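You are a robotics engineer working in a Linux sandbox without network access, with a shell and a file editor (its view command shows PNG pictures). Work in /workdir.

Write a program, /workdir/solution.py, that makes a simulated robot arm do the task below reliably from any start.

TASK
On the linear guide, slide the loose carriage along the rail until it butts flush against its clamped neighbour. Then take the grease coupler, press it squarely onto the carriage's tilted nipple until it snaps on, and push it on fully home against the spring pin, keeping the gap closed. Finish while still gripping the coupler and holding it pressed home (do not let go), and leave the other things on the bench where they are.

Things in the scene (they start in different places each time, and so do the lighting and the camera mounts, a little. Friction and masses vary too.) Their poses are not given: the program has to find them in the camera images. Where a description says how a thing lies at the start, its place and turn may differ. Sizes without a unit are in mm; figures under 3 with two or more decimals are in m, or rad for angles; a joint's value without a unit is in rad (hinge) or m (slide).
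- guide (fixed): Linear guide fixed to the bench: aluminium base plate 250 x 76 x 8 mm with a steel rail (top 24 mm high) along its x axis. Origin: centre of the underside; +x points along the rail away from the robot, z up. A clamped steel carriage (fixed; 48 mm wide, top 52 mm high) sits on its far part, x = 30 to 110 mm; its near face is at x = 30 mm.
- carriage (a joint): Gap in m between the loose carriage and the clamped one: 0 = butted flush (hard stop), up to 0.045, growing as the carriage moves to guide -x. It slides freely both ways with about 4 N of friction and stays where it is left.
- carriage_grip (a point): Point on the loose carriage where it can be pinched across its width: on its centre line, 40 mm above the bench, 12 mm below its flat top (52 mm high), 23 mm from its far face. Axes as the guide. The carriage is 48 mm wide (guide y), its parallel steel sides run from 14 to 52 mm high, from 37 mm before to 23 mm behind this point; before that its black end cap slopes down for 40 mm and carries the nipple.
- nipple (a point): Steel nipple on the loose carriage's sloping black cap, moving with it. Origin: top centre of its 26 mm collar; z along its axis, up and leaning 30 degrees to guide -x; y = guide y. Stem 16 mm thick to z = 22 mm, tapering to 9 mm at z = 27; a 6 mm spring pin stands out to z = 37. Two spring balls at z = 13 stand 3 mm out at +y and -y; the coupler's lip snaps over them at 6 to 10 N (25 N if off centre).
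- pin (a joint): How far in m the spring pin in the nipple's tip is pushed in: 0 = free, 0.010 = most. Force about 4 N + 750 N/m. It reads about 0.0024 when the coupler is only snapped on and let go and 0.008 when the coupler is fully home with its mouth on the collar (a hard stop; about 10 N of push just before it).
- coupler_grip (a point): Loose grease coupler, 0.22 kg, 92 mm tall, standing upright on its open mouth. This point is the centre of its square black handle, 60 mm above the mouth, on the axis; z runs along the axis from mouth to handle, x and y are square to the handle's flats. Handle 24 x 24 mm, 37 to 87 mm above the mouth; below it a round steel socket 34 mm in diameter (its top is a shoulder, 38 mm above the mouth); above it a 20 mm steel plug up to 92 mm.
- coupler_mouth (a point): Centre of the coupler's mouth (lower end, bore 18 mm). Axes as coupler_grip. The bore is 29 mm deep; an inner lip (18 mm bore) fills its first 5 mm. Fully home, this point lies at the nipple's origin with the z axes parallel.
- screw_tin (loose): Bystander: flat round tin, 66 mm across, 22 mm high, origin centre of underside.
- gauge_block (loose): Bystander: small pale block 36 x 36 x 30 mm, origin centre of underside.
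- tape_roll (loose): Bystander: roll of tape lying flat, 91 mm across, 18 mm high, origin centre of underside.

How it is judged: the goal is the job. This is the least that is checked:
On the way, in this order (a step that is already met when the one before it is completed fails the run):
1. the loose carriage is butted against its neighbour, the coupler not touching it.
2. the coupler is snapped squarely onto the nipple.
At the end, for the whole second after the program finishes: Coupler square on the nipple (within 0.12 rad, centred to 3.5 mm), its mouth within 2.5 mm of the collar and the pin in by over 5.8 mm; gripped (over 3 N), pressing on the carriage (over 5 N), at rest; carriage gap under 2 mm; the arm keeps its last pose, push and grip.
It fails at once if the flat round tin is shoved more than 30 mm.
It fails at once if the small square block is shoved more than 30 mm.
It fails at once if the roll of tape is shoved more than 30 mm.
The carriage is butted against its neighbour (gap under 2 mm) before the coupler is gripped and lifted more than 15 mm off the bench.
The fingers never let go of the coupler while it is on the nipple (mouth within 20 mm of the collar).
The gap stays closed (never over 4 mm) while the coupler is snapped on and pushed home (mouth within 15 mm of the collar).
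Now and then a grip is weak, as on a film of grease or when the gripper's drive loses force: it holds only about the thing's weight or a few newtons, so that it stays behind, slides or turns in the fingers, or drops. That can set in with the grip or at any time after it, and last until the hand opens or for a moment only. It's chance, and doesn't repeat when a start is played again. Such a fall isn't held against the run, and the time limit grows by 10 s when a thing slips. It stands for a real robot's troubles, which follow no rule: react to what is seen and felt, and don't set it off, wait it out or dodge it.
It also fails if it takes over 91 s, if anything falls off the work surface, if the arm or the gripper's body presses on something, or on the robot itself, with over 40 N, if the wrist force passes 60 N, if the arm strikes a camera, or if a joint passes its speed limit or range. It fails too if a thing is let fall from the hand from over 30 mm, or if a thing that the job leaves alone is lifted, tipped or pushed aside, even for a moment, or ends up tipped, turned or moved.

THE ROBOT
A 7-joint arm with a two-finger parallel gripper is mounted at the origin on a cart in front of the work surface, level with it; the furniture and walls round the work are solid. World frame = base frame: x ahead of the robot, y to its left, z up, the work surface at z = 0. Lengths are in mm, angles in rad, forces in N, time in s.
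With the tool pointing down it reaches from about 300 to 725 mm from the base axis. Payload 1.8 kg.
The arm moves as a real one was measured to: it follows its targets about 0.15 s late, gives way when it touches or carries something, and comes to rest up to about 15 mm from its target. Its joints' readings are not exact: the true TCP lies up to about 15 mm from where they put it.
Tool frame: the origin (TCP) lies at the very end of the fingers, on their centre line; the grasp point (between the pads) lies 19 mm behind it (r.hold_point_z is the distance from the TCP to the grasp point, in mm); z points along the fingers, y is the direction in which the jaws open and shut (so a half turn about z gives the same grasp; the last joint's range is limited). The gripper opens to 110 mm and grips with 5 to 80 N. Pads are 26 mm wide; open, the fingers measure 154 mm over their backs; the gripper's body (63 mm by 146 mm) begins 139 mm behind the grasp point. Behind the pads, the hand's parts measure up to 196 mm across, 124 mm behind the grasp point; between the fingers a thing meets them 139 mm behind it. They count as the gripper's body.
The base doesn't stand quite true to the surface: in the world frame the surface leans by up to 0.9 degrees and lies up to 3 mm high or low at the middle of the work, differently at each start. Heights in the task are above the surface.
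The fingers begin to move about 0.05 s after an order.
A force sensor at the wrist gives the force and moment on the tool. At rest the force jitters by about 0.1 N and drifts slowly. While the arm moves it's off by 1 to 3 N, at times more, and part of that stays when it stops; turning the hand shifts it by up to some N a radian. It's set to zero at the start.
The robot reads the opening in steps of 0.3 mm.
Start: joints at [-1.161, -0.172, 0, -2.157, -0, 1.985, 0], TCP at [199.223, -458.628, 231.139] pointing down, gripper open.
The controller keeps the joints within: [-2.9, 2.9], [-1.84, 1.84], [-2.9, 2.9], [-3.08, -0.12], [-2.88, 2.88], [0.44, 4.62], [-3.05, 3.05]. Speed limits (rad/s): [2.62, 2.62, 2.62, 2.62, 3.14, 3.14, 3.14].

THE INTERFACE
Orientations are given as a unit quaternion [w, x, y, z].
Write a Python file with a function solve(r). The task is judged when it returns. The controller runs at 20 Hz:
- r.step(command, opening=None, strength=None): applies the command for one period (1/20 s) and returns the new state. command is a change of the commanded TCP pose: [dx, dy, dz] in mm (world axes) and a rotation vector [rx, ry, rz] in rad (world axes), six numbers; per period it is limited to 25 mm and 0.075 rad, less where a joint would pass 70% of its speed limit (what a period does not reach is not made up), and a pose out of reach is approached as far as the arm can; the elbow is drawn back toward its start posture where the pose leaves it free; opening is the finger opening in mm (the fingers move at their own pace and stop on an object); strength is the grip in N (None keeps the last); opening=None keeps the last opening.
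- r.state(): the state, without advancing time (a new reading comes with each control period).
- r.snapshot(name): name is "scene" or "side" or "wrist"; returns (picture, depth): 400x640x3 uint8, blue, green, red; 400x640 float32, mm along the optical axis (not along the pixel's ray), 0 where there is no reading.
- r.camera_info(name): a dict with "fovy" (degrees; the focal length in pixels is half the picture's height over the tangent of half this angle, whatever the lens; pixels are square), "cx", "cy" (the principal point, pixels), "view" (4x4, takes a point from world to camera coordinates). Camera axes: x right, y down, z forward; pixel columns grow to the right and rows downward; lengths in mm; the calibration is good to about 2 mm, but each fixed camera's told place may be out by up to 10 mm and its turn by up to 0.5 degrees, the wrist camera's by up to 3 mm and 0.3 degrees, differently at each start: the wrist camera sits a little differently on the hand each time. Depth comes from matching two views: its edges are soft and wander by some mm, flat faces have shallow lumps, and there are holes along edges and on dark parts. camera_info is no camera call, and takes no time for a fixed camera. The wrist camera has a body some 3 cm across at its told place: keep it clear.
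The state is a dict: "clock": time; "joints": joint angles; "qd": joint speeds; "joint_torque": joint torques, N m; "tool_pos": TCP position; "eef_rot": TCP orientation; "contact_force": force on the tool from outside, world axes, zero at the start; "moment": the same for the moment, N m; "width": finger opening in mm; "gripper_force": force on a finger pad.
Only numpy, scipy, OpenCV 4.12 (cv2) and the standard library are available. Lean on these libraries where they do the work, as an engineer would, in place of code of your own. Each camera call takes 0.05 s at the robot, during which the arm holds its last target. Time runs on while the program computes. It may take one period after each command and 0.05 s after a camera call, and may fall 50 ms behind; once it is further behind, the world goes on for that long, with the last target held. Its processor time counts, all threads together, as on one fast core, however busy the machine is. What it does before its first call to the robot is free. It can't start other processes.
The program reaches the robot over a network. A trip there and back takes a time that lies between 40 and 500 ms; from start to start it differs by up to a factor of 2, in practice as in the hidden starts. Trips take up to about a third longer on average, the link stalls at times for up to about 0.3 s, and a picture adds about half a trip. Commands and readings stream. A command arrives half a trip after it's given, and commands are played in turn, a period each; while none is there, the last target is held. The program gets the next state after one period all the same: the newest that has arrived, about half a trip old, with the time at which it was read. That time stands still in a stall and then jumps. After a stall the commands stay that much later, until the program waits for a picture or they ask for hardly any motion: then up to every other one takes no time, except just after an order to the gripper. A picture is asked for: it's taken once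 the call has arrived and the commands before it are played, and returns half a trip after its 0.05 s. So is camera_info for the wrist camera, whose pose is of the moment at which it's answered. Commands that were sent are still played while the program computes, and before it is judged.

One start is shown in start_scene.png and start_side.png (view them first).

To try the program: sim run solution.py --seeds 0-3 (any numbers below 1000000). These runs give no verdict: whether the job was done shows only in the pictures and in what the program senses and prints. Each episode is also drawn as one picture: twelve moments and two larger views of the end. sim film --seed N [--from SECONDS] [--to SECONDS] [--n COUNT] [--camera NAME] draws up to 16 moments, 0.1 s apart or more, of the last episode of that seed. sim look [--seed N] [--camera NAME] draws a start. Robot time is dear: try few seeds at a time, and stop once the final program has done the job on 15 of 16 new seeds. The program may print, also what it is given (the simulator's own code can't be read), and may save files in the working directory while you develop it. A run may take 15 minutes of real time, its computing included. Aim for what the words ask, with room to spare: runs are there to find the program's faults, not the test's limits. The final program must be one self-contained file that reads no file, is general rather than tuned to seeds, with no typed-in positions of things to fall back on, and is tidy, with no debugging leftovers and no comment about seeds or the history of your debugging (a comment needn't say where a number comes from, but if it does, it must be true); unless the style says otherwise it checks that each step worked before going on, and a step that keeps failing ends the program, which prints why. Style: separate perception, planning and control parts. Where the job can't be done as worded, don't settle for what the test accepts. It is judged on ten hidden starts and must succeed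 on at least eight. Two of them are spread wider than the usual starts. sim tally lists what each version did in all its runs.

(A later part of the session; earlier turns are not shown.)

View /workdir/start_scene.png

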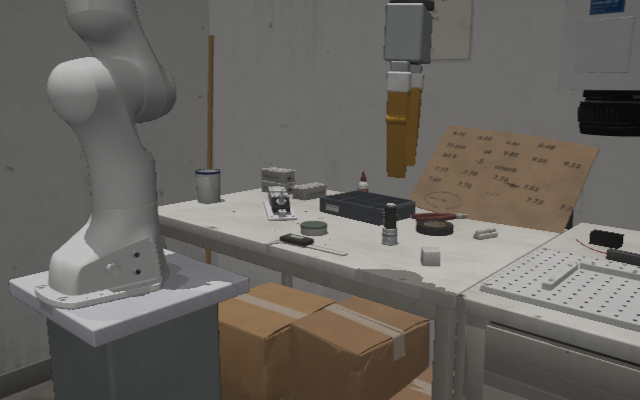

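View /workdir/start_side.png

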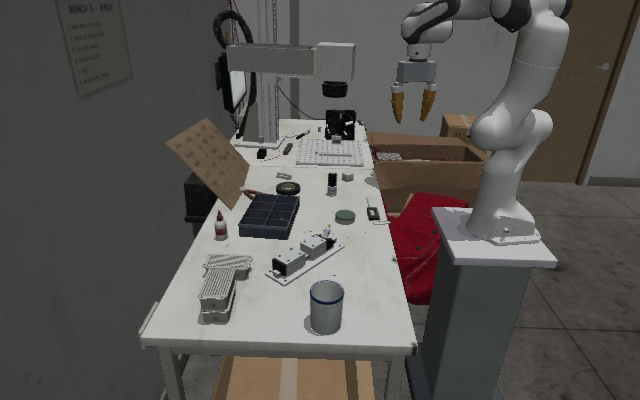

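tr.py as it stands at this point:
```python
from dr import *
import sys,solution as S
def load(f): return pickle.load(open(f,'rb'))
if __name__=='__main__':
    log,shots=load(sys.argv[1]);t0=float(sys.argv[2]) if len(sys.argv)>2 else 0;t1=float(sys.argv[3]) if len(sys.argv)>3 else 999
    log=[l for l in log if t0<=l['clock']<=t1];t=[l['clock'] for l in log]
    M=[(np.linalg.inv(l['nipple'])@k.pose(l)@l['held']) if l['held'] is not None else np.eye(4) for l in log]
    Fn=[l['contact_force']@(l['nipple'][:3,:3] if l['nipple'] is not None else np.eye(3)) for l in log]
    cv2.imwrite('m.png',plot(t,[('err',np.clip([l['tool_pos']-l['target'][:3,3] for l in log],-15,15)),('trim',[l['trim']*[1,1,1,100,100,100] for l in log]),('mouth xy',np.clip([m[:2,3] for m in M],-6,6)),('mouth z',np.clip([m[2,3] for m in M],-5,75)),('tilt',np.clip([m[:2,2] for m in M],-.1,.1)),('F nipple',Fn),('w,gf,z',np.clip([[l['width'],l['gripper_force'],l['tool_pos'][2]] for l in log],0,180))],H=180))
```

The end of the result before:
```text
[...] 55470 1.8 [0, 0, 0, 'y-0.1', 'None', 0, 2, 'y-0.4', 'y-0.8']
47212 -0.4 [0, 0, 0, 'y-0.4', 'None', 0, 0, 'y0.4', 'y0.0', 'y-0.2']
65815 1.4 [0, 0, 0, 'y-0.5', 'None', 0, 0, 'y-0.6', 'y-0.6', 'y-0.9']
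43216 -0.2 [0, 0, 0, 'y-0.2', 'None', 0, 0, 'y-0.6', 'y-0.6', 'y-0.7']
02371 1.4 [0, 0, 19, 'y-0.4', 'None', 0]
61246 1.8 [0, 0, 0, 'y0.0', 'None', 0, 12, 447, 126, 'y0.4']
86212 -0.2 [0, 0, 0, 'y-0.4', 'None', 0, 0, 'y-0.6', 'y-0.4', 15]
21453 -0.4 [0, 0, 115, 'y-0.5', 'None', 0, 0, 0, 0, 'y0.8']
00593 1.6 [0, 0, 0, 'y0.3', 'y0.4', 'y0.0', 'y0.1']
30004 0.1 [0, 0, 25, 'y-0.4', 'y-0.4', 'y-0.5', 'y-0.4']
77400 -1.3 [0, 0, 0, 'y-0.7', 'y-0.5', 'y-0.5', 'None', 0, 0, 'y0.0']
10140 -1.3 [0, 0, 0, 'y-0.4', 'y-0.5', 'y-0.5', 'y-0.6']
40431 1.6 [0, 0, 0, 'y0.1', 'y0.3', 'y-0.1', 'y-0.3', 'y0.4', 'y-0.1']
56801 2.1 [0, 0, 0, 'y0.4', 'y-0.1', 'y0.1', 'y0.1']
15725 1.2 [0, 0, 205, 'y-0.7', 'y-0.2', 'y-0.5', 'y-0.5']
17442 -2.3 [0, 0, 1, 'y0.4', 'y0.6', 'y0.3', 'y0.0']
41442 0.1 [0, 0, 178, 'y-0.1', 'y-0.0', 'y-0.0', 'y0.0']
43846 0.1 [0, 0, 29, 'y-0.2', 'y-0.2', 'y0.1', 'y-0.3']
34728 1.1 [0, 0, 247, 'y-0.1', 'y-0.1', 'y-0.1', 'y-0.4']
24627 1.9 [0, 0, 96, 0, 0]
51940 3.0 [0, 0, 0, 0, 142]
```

```bash
cd /workdir; python3 - <<'E'
from tr import *
o=[]
for f,i in [('15725',3),('34728',3),('51940',5),('41442',3)]:
    log,shots=load(glob.glob('data/r_*%s.pkl'%f)[0]);m=S.finger_midline(mk(S,shots[0]));sh=shots[i]
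    s=sh[2];T=k.pose(s);cam=T@S.pose(-m*S.Y)@np.linalg.inv(T)@np.linalg.inv(sh[1]['view'])
    v=S.View(*sh[0],sh[1],cam,T,s['width']);L=S.apply(np.linalg.inv(T),v.points);mm=v.valid&(L[...,2]<12)&(abs(L[...,0])<45)&(abs(L[...,1])<130)
    print(np.percentile(L[mm],[0,50,100],axis=0).ravel())
# replay of every close look at a standing coupler: is the approached grasp kept?
for f in sorted(glob.glob('data/r_*')):
    log,shots=load(f);v0=mk(S,shots[0]);m=S.finger_midline(v0);cl=S.Clutter(v0,S.find_standing_coupler(v0));out=[]
    for sh in shots[3:6]:
        s=sh[2];T=k.pose(s)
        if not(60<s['width']<66 and s['tool_pos'][2]<140 and s['clock']<36):continue
        v=S.View(*sh[0],sh[1],T@S.pose(-m*S.Y)@np.linalg.inv(T)@np.linalg.inv(sh[1]['view']),T,s['width']);C=S.find_standing_coupler(v)
        G=S.plan_grasp(s['joints'],C,S.Guide(*s['guide'][:2],True),S.Clutter(v,C,cl),v.bench)
        out.append((bool(S.is_near(T,S.backed_off(G.tool))),G.opening,round(float(S.hand_clearance(G.tool,G.opening,S.Clutter(v,C,cl),v.bench)))))
    print(f[-9:-4],out)
E
```

```text
[-4.436  8.485  8.284  2.342 16.47  10.794  7.944 24.606 11.998]
[-0.376  1.391  7.383  6.566 10.115 10.52  13.861 18.844 11.998]
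[-17.701   5.924   8.334 -12.349  14.03   10.903  -8.061  21.481  11.99 ]
[ 4.041 -3.386  8.589  9.96   5.359 10.726 13.933 14.01  11.977]
09055 [(True, 64.0, 42)]
30797 [(True, 64.0, 42), (True, 64.0, 42), (True, 64.0, 42)]
39032 [(True, 64.0, 42)]
65252 [(True, 64.0, 42)]
68569 [(True, 64.0, 42)]
82488 [(True, 64.0, 42)]
31119 [(True, 64.0, 42)]
36922 [(True, 64.0, 42)]
74180 [(True, 64.0, 42)]
90198 [(True, 64.0, 42)]
04817 [(True, 64.0, 42)]
10330 [(True, 64.0, 42)]
55470 [(True, 64.0, 42)]
47212 [(True, 64.0, 42)]
65815 [(True, 64.0, 42)]
43216 [(True, 64.0, 42)]
02371 [(True, 64.0, 42)]
61246 [(True, 64.0, 42)]
86212 [(True, 64.0, 42)]
21453 [(True, 64.0, 42)]
00593 [(True, 64.0, 42)]
30004 [(True, 64.0, 42)]
77400 [(True, 64.0, 42)]
10140 [(True, 64.0, 42)]
40431 [(True, 64.0, 42)]
56801 [(True, 64.0, 42)]
15725 [(True, 64.0, 42)]
17442 [(True, 64.0, 42)]
41442 [(True, 64.0, 42)]
43846 [(True, 64.0, 42)]
34728 [(True, 64.0, 42)]
24627 [(True, 64.0, 17), (True, 64.0, 36), (True, 64.0, 33)]
51940 [(True, 64.0, 42), (True, 64.0, 42), (False, 64.0, 42)]
```

```bash
cd /workdir; sim run solution.py --seeds 200-207 | tee f1.txt | grep -v picture
```

```text
seed 200: ran (43.37 s, 0.53 s of it while the program computed)
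  peaks (forces smoothed over 0.04 s; joint_speed as a share of its limit): {'wrist_N': 19.09, 'joint_speed': 0.49}
  printed:
      7.2 s  gap 29.4 mm
     17.1 s  gap -0.1 mm
     26.4 s  coupler lifted
     41.9 s  mouth 0.4 mm above the collar, 0.6 mm off centre, tilt 0.011, push 21 N, grip 60 N, gap 0.0 mm
     41.9 s  the coupler is home
seed 201: ran (45.64 s, 0.4 s of it while the program computed)
  peaks (forces smoothed over 0.04 s; joint_speed as a share of its limit): {'wrist_N': 18.92, 'joint_speed': 0.41}
  printed:
      7.7 s  gap 31.8 mm
     18.0 s  gap -0.3 mm
     27.8 s  coupler lifted
     44.1 s  mouth -0.3 mm above the collar, 0.6 mm off centre, tilt 0.007, push 21 N, grip 60 N, gap -0.1 mm
     44.1 s  the coupler is home
seed 202: ran (62.58 s, 0.88 s of it while the program computed)
  peaks (forces smoothed over 0.04 s; joint_speed as a share of its limit): {'wrist_N': 21.92, 'joint_speed': 0.5}
  printed:
      7.3 s  gap 22.7 mm
     18.0 s  gap 0.0 mm
     27.7 s  coupler lifted
     30.6 s  the coupler fell from the fingers
     44.1 s  coupler lifted
     61.0 s  mouth 0.5 mm above the collar, 0.7 mm off centre, tilt 0.003, push 24 N, grip 60 N, gap 0.1 mm
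     61.0 s  the coupler is home
seed 203: ran (43.63 s, 0.9 s of it while the program computed)
  peaks (forces smoothed over 0.04 s; joint_speed as a share of its limit): {'wrist_N': 14.91, 'joint_speed': 0.47}
  printed:
      7.2 s  gap 23.0 mm
     16.5 s  gap -0.0 mm
     25.9 s  coupler lifted
     41.7 s  mouth 0.2 mm above the collar, 0.1 mm off centre, tilt 0.008, push 16 N, grip 63 N, gap 0.0 mm
     41.7 s  the coupler is home, though the grip is weak
seed 204: ran (44.93 s, 0.57 s of it while the program computed)
  peaks (forces smoothed over 0.04 s; joint_speed as a share of its limit): {'wrist_N': 19.48, 'joint_speed': 0.5}
  printed:
      7.3 s  gap 15.1 mm
     17.2 s  gap -0.2 mm
     27.0 s  coupler lifted
     43.4 s  mouth -0.1 mm above the collar, 0.2 mm off centre, tilt 0.008, push 22 N, grip 60 N, gap -0.0 mm
     43.4 s  the coupler is home
seed 205: ran (43.66 s, 0.57 s of it while the program computed)
  peaks (forces smoothed over 0.04 s; joint_speed as a share of its limit): {'wrist_N': 18.68, 'joint_speed': 0.51}
  printed:
      7.0 s  gap 25.5 mm
     16.2 s  gap -0.0 mm
     26.6 s  coupler lifted
     42.2 s  mouth 0.2 mm above the collar, 0.3 mm off centre, tilt 0.004, push 21 N, grip 60 N, gap 0.0 mm
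     42.2 s  the coupler is home
seed 206: ran (49.34 s, 0.45 s of it while the program computed)
  peaks (forces smoothed over 0.04 s; joint_speed as a share of its limit): {'wrist_N': 19.42, 'joint_speed': 0.44}
  printed:
      7.7 s  gap 37.9 mm
     19.4 s  gap 0.2 mm
     30.3 s  coupler lifted
     47.8 s  mouth 0.8 mm above the collar, 0.4 mm off centre, tilt 0.014, push 21 N, grip 60 N, gap 0.2 mm
     47.8 s  the coupler is home
seed 207: ran (43.7 s, 0.56 s of it while the program computed)
  peaks (forces smoothed over 0.04 s; joint_speed as a share of its limit): {'wrist_N': 18.79, 'joint_speed': 0.48}
  printed:
      6.8 s  gap 35.5 mm
     16.8 s  gap -0.0 mm
     25.9 s  coupler lifted
     42.2 s  mouth 0.2 mm above the collar, 0.7 mm off centre, tilt 0.006, push 21 N, grip 60 N, gap 0.1 mm
     42.2 s  the coupler is home
8 run
```

```bash
cd /workdir; sim run solution.py --seeds 208-215 | tee f2.txt | grep -v picture; grep picture f1.txt f2.txt; sim film --seed 202 --from 27 --to 45 --n 12 --camera side
```

```text
seed 208: ran (44.67 s, 0.53 s of it while the program computed)
  peaks (forces smoothed over 0.04 s; joint_speed as a share of its limit): {'wrist_N': 19.99, 'joint_speed': 0.46}
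  printed:
      7.1 s  gap 37.9 mm
     17.3 s  gap -0.2 mm
     26.9 s  coupler lifted
     43.2 s  mouth -0.2 mm above the collar, 0.8 mm off centre, tilt 0.006, push 22 N, grip 60 N, gap -0.0 mm
     43.2 s  the coupler is home
seed 209: ran (46.99 s, 0.45 s of it while the program computed)
  peaks (forces smoothed over 0.04 s; joint_speed as a share of its limit): {'wrist_N': 13.64, 'joint_speed': 0.48}
  printed:
      7.5 s  gap 18.4 mm
     18.3 s  gap 0.1 mm
     28.3 s  coupler lifted
     45.4 s  mouth 0.3 mm above the collar, 0.6 mm off centre, tilt 0.007, push 15 N, grip 56 N, gap -0.0 mm
     45.4 s  the coupler is home, though the grip is weak
seed 210: ran (42.83 s, 0.57 s of it while the program computed)
  peaks (forces smoothed over 0.04 s; joint_speed as a share of its limit): {'wrist_N': 17.68, 'joint_speed': 0.43}
  printed:
      6.9 s  gap 15.4 mm
     15.3 s  gap -0.0 mm
     24.6 s  coupler lifted
     40.0 s  mouth 1.5 mm above the collar, 1.0 mm off centre, tilt 0.090, push 16 N, grip 63 N, gap -0.0 mm
     41.3 s  mouth 0.6 mm above the collar, 1.0 mm off centre, tilt 0.015, push 19 N, grip 63 N, gap -0.1 mm
     41.3 s  the coupler is home, though the grip is weak
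seed 211: ran (42.79 s, 0.54 s of it while the program computed)
  peaks (forces smoothed over 0.04 s; joint_speed as a share of its limit): {'wrist_N': 17.86, 'joint_speed': 0.52}
  printed:
      6.5 s  gap 23.4 mm
     16.9 s  gap 0.2 mm
     26.0 s  coupler lifted
     41.3 s  mouth 0.7 mm above the collar, 0.2 mm off centre, tilt 0.004, push 20 N, grip 60 N, gap 0.2 mm
     41.3 s  the coupler is home
seed 212: ran (39.88 s, 0.49 s of it while the program computed)
  peaks (forces smoothed over 0.04 s; joint_speed as a share of its limit): {'wrist_N': 18.12, 'joint_speed': 0.42}
  printed:
      6.7 s  gap 19.2 mm
     15.3 s  gap -0.1 mm
     24.2 s  coupler lifted
     38.4 s  mouth 0.3 mm above the collar, 1.2 mm off centre, tilt 0.010, push 20 N, grip 60 N, gap -0.0 mm
     38.4 s  the coupler is home
seed 213: ran (46.48 s, 0.53 s of it while the program computed)
  peaks (forces smoothed over 0.04 s; joint_speed as a share of its limit): {'wrist_N': 18.17, 'joint_speed': 0.52}
  printed:
      7.1 s  gap 24.7 mm
     18.4 s  gap -0.2 mm
     28.4 s  coupler lifted
     45.0 s  mouth -0.2 mm above the collar, 0.7 mm off centre, tilt 0.011, push 21 N, grip 60 N, gap -0.1 mm
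     45.0 s  the coupler is home
seed 214: ran (45.95 s, 0.42 s of it while the program computed)
  peaks (forces smoothed over 0.04 s; joint_speed as a share of its limit): {'wrist_N': 18.9, 'joint_speed': 0.47}
  printed:
      7.5 s  gap 26.7 mm
     17.9 s  gap -0.1 mm
     27.7 s  coupler lifted
     44.5 s  mouth 0.1 mm above the collar, 0.7 mm off centre, tilt 0.002, push 21 N, grip 60 N, gap 0.0 mm
     44.5 s  the coupler is home
seed 215: ran (40.27 s, 0.52 s of it while the program computed)
  peaks (forces smoothed over 0.04 s; joint_speed as a share of its limit): {'wrist_N': 18.87, 'joint_speed': 0.46}
  printed:
      6.7 s  gap 28.2 mm
     15.7 s  gap -0.0 mm
     24.1 s  coupler lifted
     38.8 s  mouth 0.5 mm above the collar, 0.8 mm off centre, tilt 0.008, push 20 N, grip 60 N, gap -0.0 mm
     38.8 s  the coupler is home
8 run
f1.txt:seed 200 drawn, picture: /workdir/pics/film_61_200.png
f1.txt:seed 201 drawn, picture: /workdir/pics/film_61_201.png
f1.txt:seed 202 drawn, picture: /workdir/pics/film_61_202.png
f1.txt:seed 203 drawn, picture: /workdir/pics/film_61_203.png
f1.txt:seed 204 drawn, picture: /workdir/pics/film_61_204.png
f1.txt:seed 205 drawn, picture: /workdir/pics/film_61_205.png
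f1.txt:seed 206 drawn, picture: /workdir/pics/film_61_206.png
f1.txt:seed 207 drawn, picture: /workdir/pics/film_61_207.png
f2.txt:seed 208 drawn, picture: /workdir/pics/film_69_208.png
f2.txt:seed 209 drawn, picture: /workdir/pics/film_69_209.png
f2.txt:seed 210 drawn, picture: /workdir/pics/film_69_210.png
f2.txt:seed 211 drawn, picture: /workdir/pics/film_69_211.png
f2.txt:seed 212 drawn, picture: /workdir/pics/film_69_212.png
f2.txt:seed 213 drawn, picture: /workdir/pics/film_69_213.png
f2.txt:seed 214 drawn, picture: /workdir/pics/film_69_214.png
f2.txt:seed 215 drawn, picture: /workdir/pics/film_69_215.png
picture: /workdir/pics/part_4_202.png
```

```bash
cd /workdir; python3 - <<'E'
import cv2,glob,numpy as np
o=[]
for s in range(200,216):
    im=cv2.imread(glob.glob(f'pics/film_*_{s}.png')[0]);a=np.hstack([im[700:1030,200:370],cv2.resize(im[875:1060,810:990],(280,330))]);cv2.putText(a,str(s),(175,20),0,.7,(0,0,255),2);o.append(a)
cv2.imwrite('m.png',np.vstack([np.hstack(o[i:i+4]) for i in range(0,16,4)]))
E
sim film --seed 209 --from 43 --to 47 --n 8 --camera wrist; sim tally | tail -30
```

View /workdir/m.png

View /workdir/pics/film_61_202.png

View /workdir/pics/part_5_209.png

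```text
picture: /workdir/pics/part_5_209.png
versions 1-4: 10 runs
version 5, dev.py: 2 runs, on seeds 0-1; peak wrist force 23 N, highest fall 0 mm, largest shift of a thing to be left alone 0 mm
version 6, dev.py: 4 runs, on seeds 2-5; peak wrist force 25 N, highest fall 0 mm, largest shift of a thing to be left alone 0 mm
version 7, dev2.py: 4 runs, on seeds 6-9; peak wrist force 13 N, highest fall 73 mm, largest shift of a thing to be left alone 0 mm
version 8, dev2.py: 4 runs, on seeds 6-9; peak wrist force 23 N, highest fall 73 mm, largest shift of a thing to be left alone 0 mm
version 9, dev2.py: 4 runs, on seeds 6-9; peak wrist force 60 N, highest fall 77 mm, largest shift of a thing to be left alone 0 mm
version 10, dev2.py: 4 runs, on seeds 6-9; peak wrist force 21 N, highest fall 78 mm, largest shift of a thing to be left alone 6 mm
version 11, dev3.py: 3 runs, on seeds 10-12; peak wrist force 22 N, highest fall 0 mm, largest shift of a thing to be left alone 0 mm
version 12, dev3.py: 2 runs, on seeds 10-11; peak wrist force 15 N, highest fall 0 mm, largest shift of a thing to be left alone 0 mm
version 13, dev.py: 6 runs, on seeds 13-18; peak wrist force 23 N, highest fall 0 mm, largest shift of a thing to be left alone 0 mm
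version 14, solution.py: 8 runs, on seeds 100-107; peak wrist force 22 N, highest fall 0 mm, largest shift of a thing to be left alone 0 mm
version 15, devA.py: 2 runs, on seeds 103,105; peak wrist force 12 N, highest fall 0 mm, largest shift of a thing to be left alone 0 mm
version 16, solution.py as it stands: 16 runs, on seeds 200-215; peak wrist force 22 N, highest fall 0 mm, largest shift of a thing to be left alone 0 mm
```

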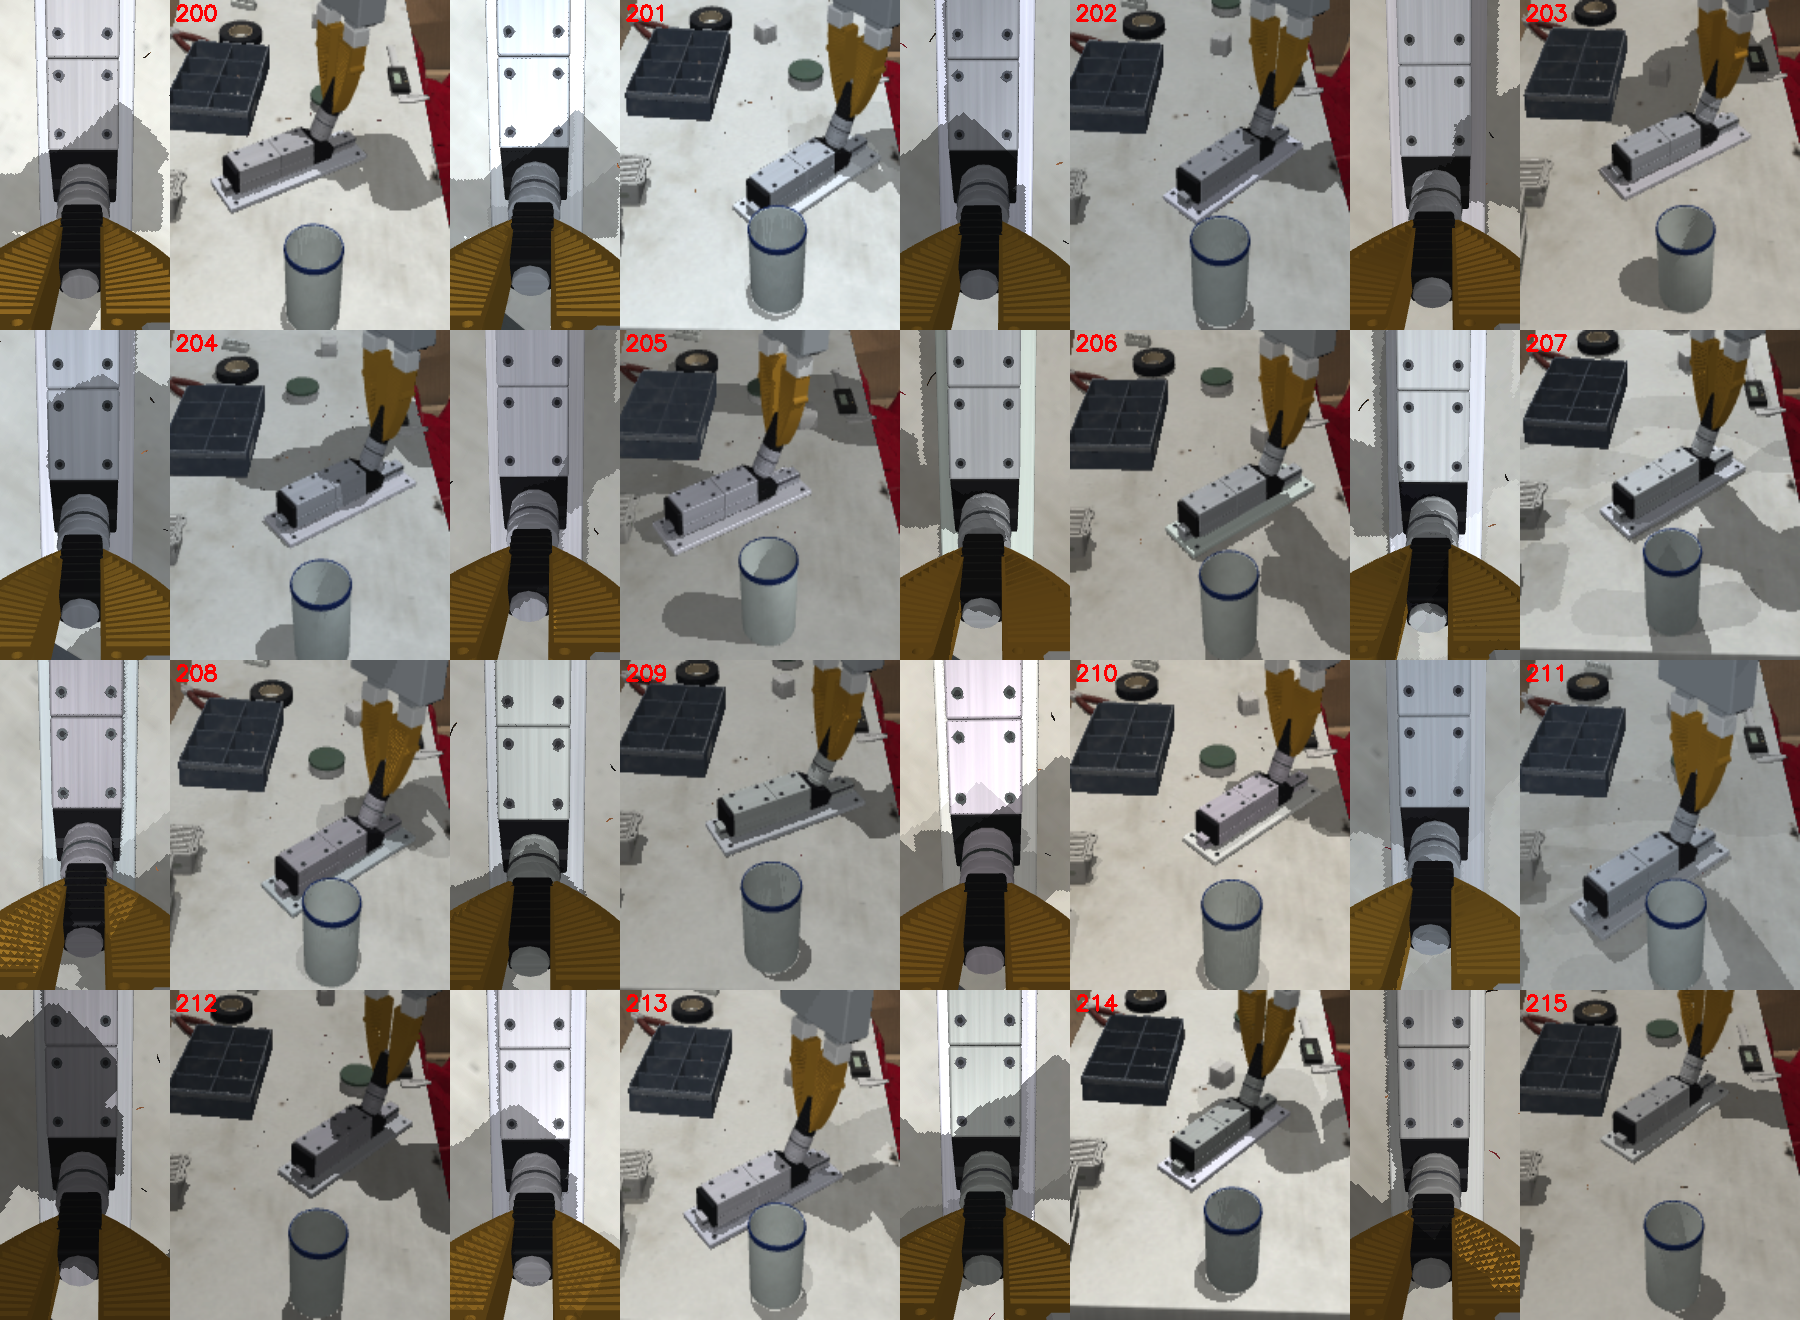

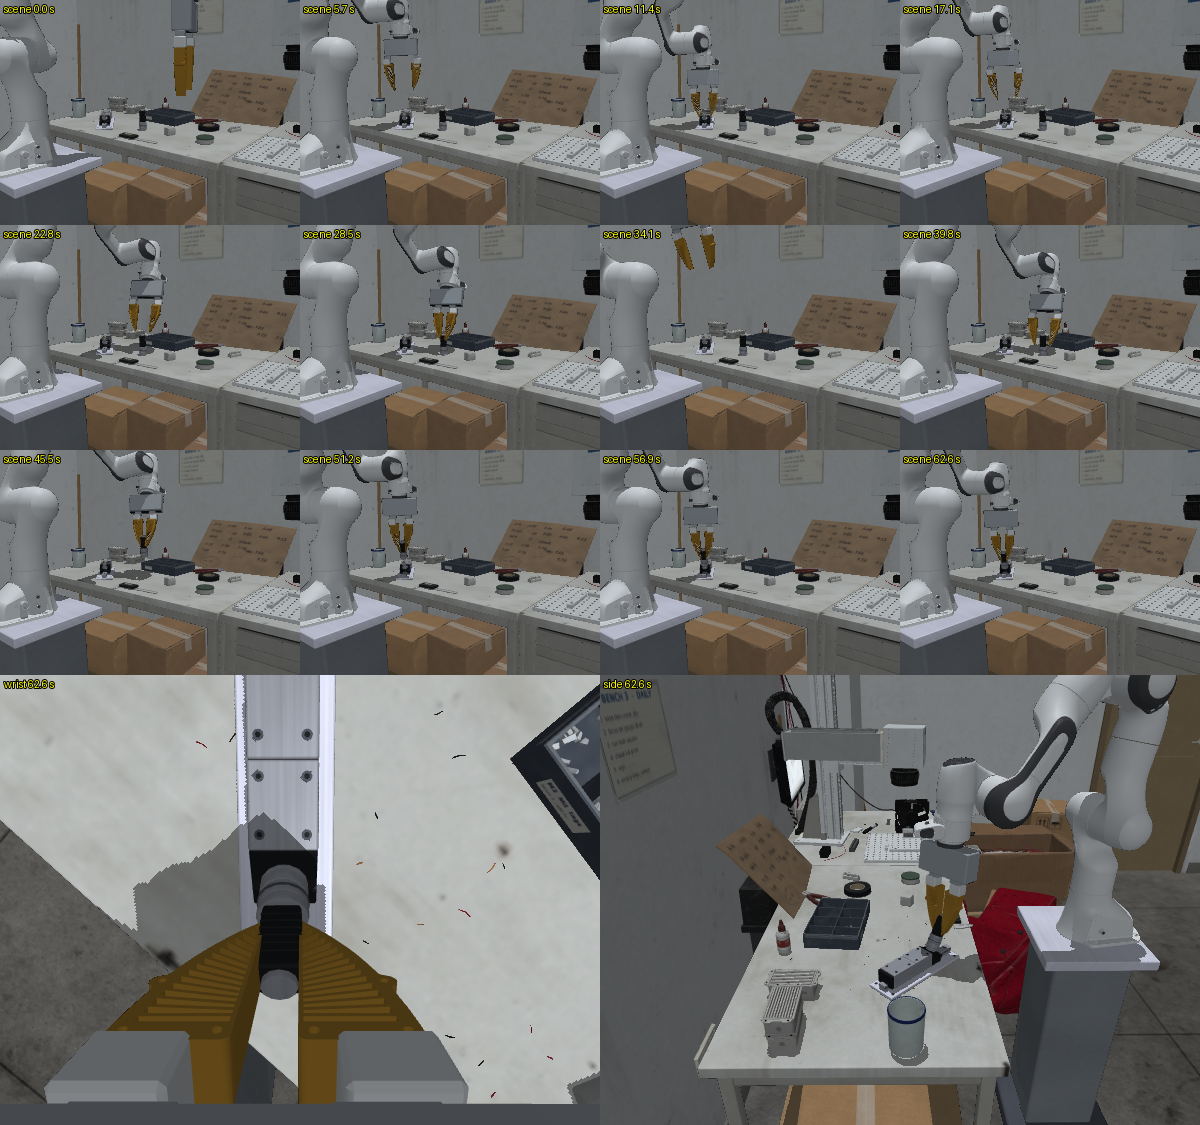

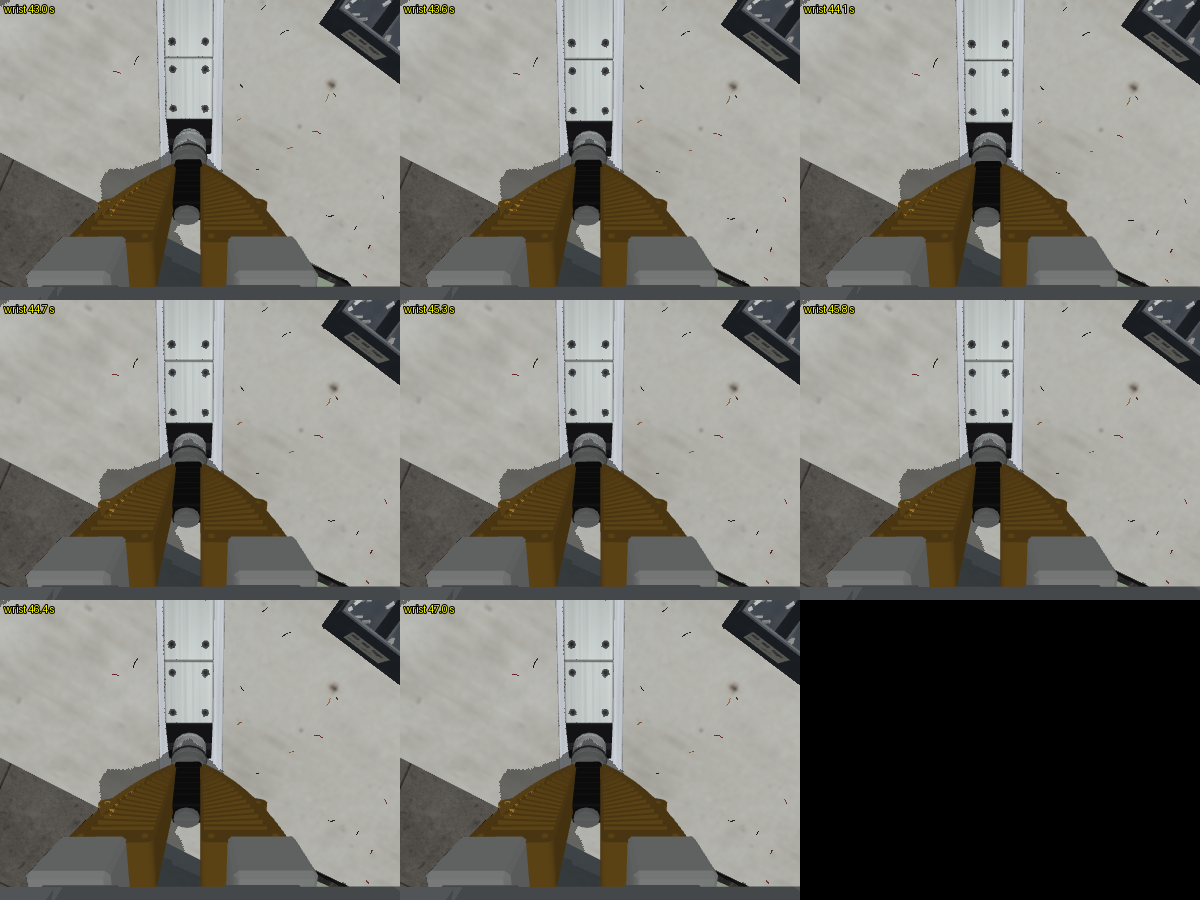

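```bash
cd /workdir; mkdir -p dev; for f in *; do case $f in solution.py|start_*.png|pics|dev) ;; *) mv $f dev/;; esac; done; ls; grep -nE "open\(|pickle|seed|^import|^from" solution.py; wc -l solution.py; sim tally | tail -1
```

```text
dev
pics
solution.py
start_scene.png
start_side.png
6:from collections import deque, namedtuple
7:from itertools import chain, product
9:import cv2
10:import numpy as np
11:from scipy import ndimage
12:from scipy.optimize import least_squares, minimize
13:from scipy.spatial import cKDTree
14:from scipy.spatial.transform import Rotation
1159 solution.py
version 16, solution.py as it stands: 16 runs, on seeds 200-215; peak wrist force 22 N, highest fall 0 mm, largest shift of a thing to be left alone 0 mm
```

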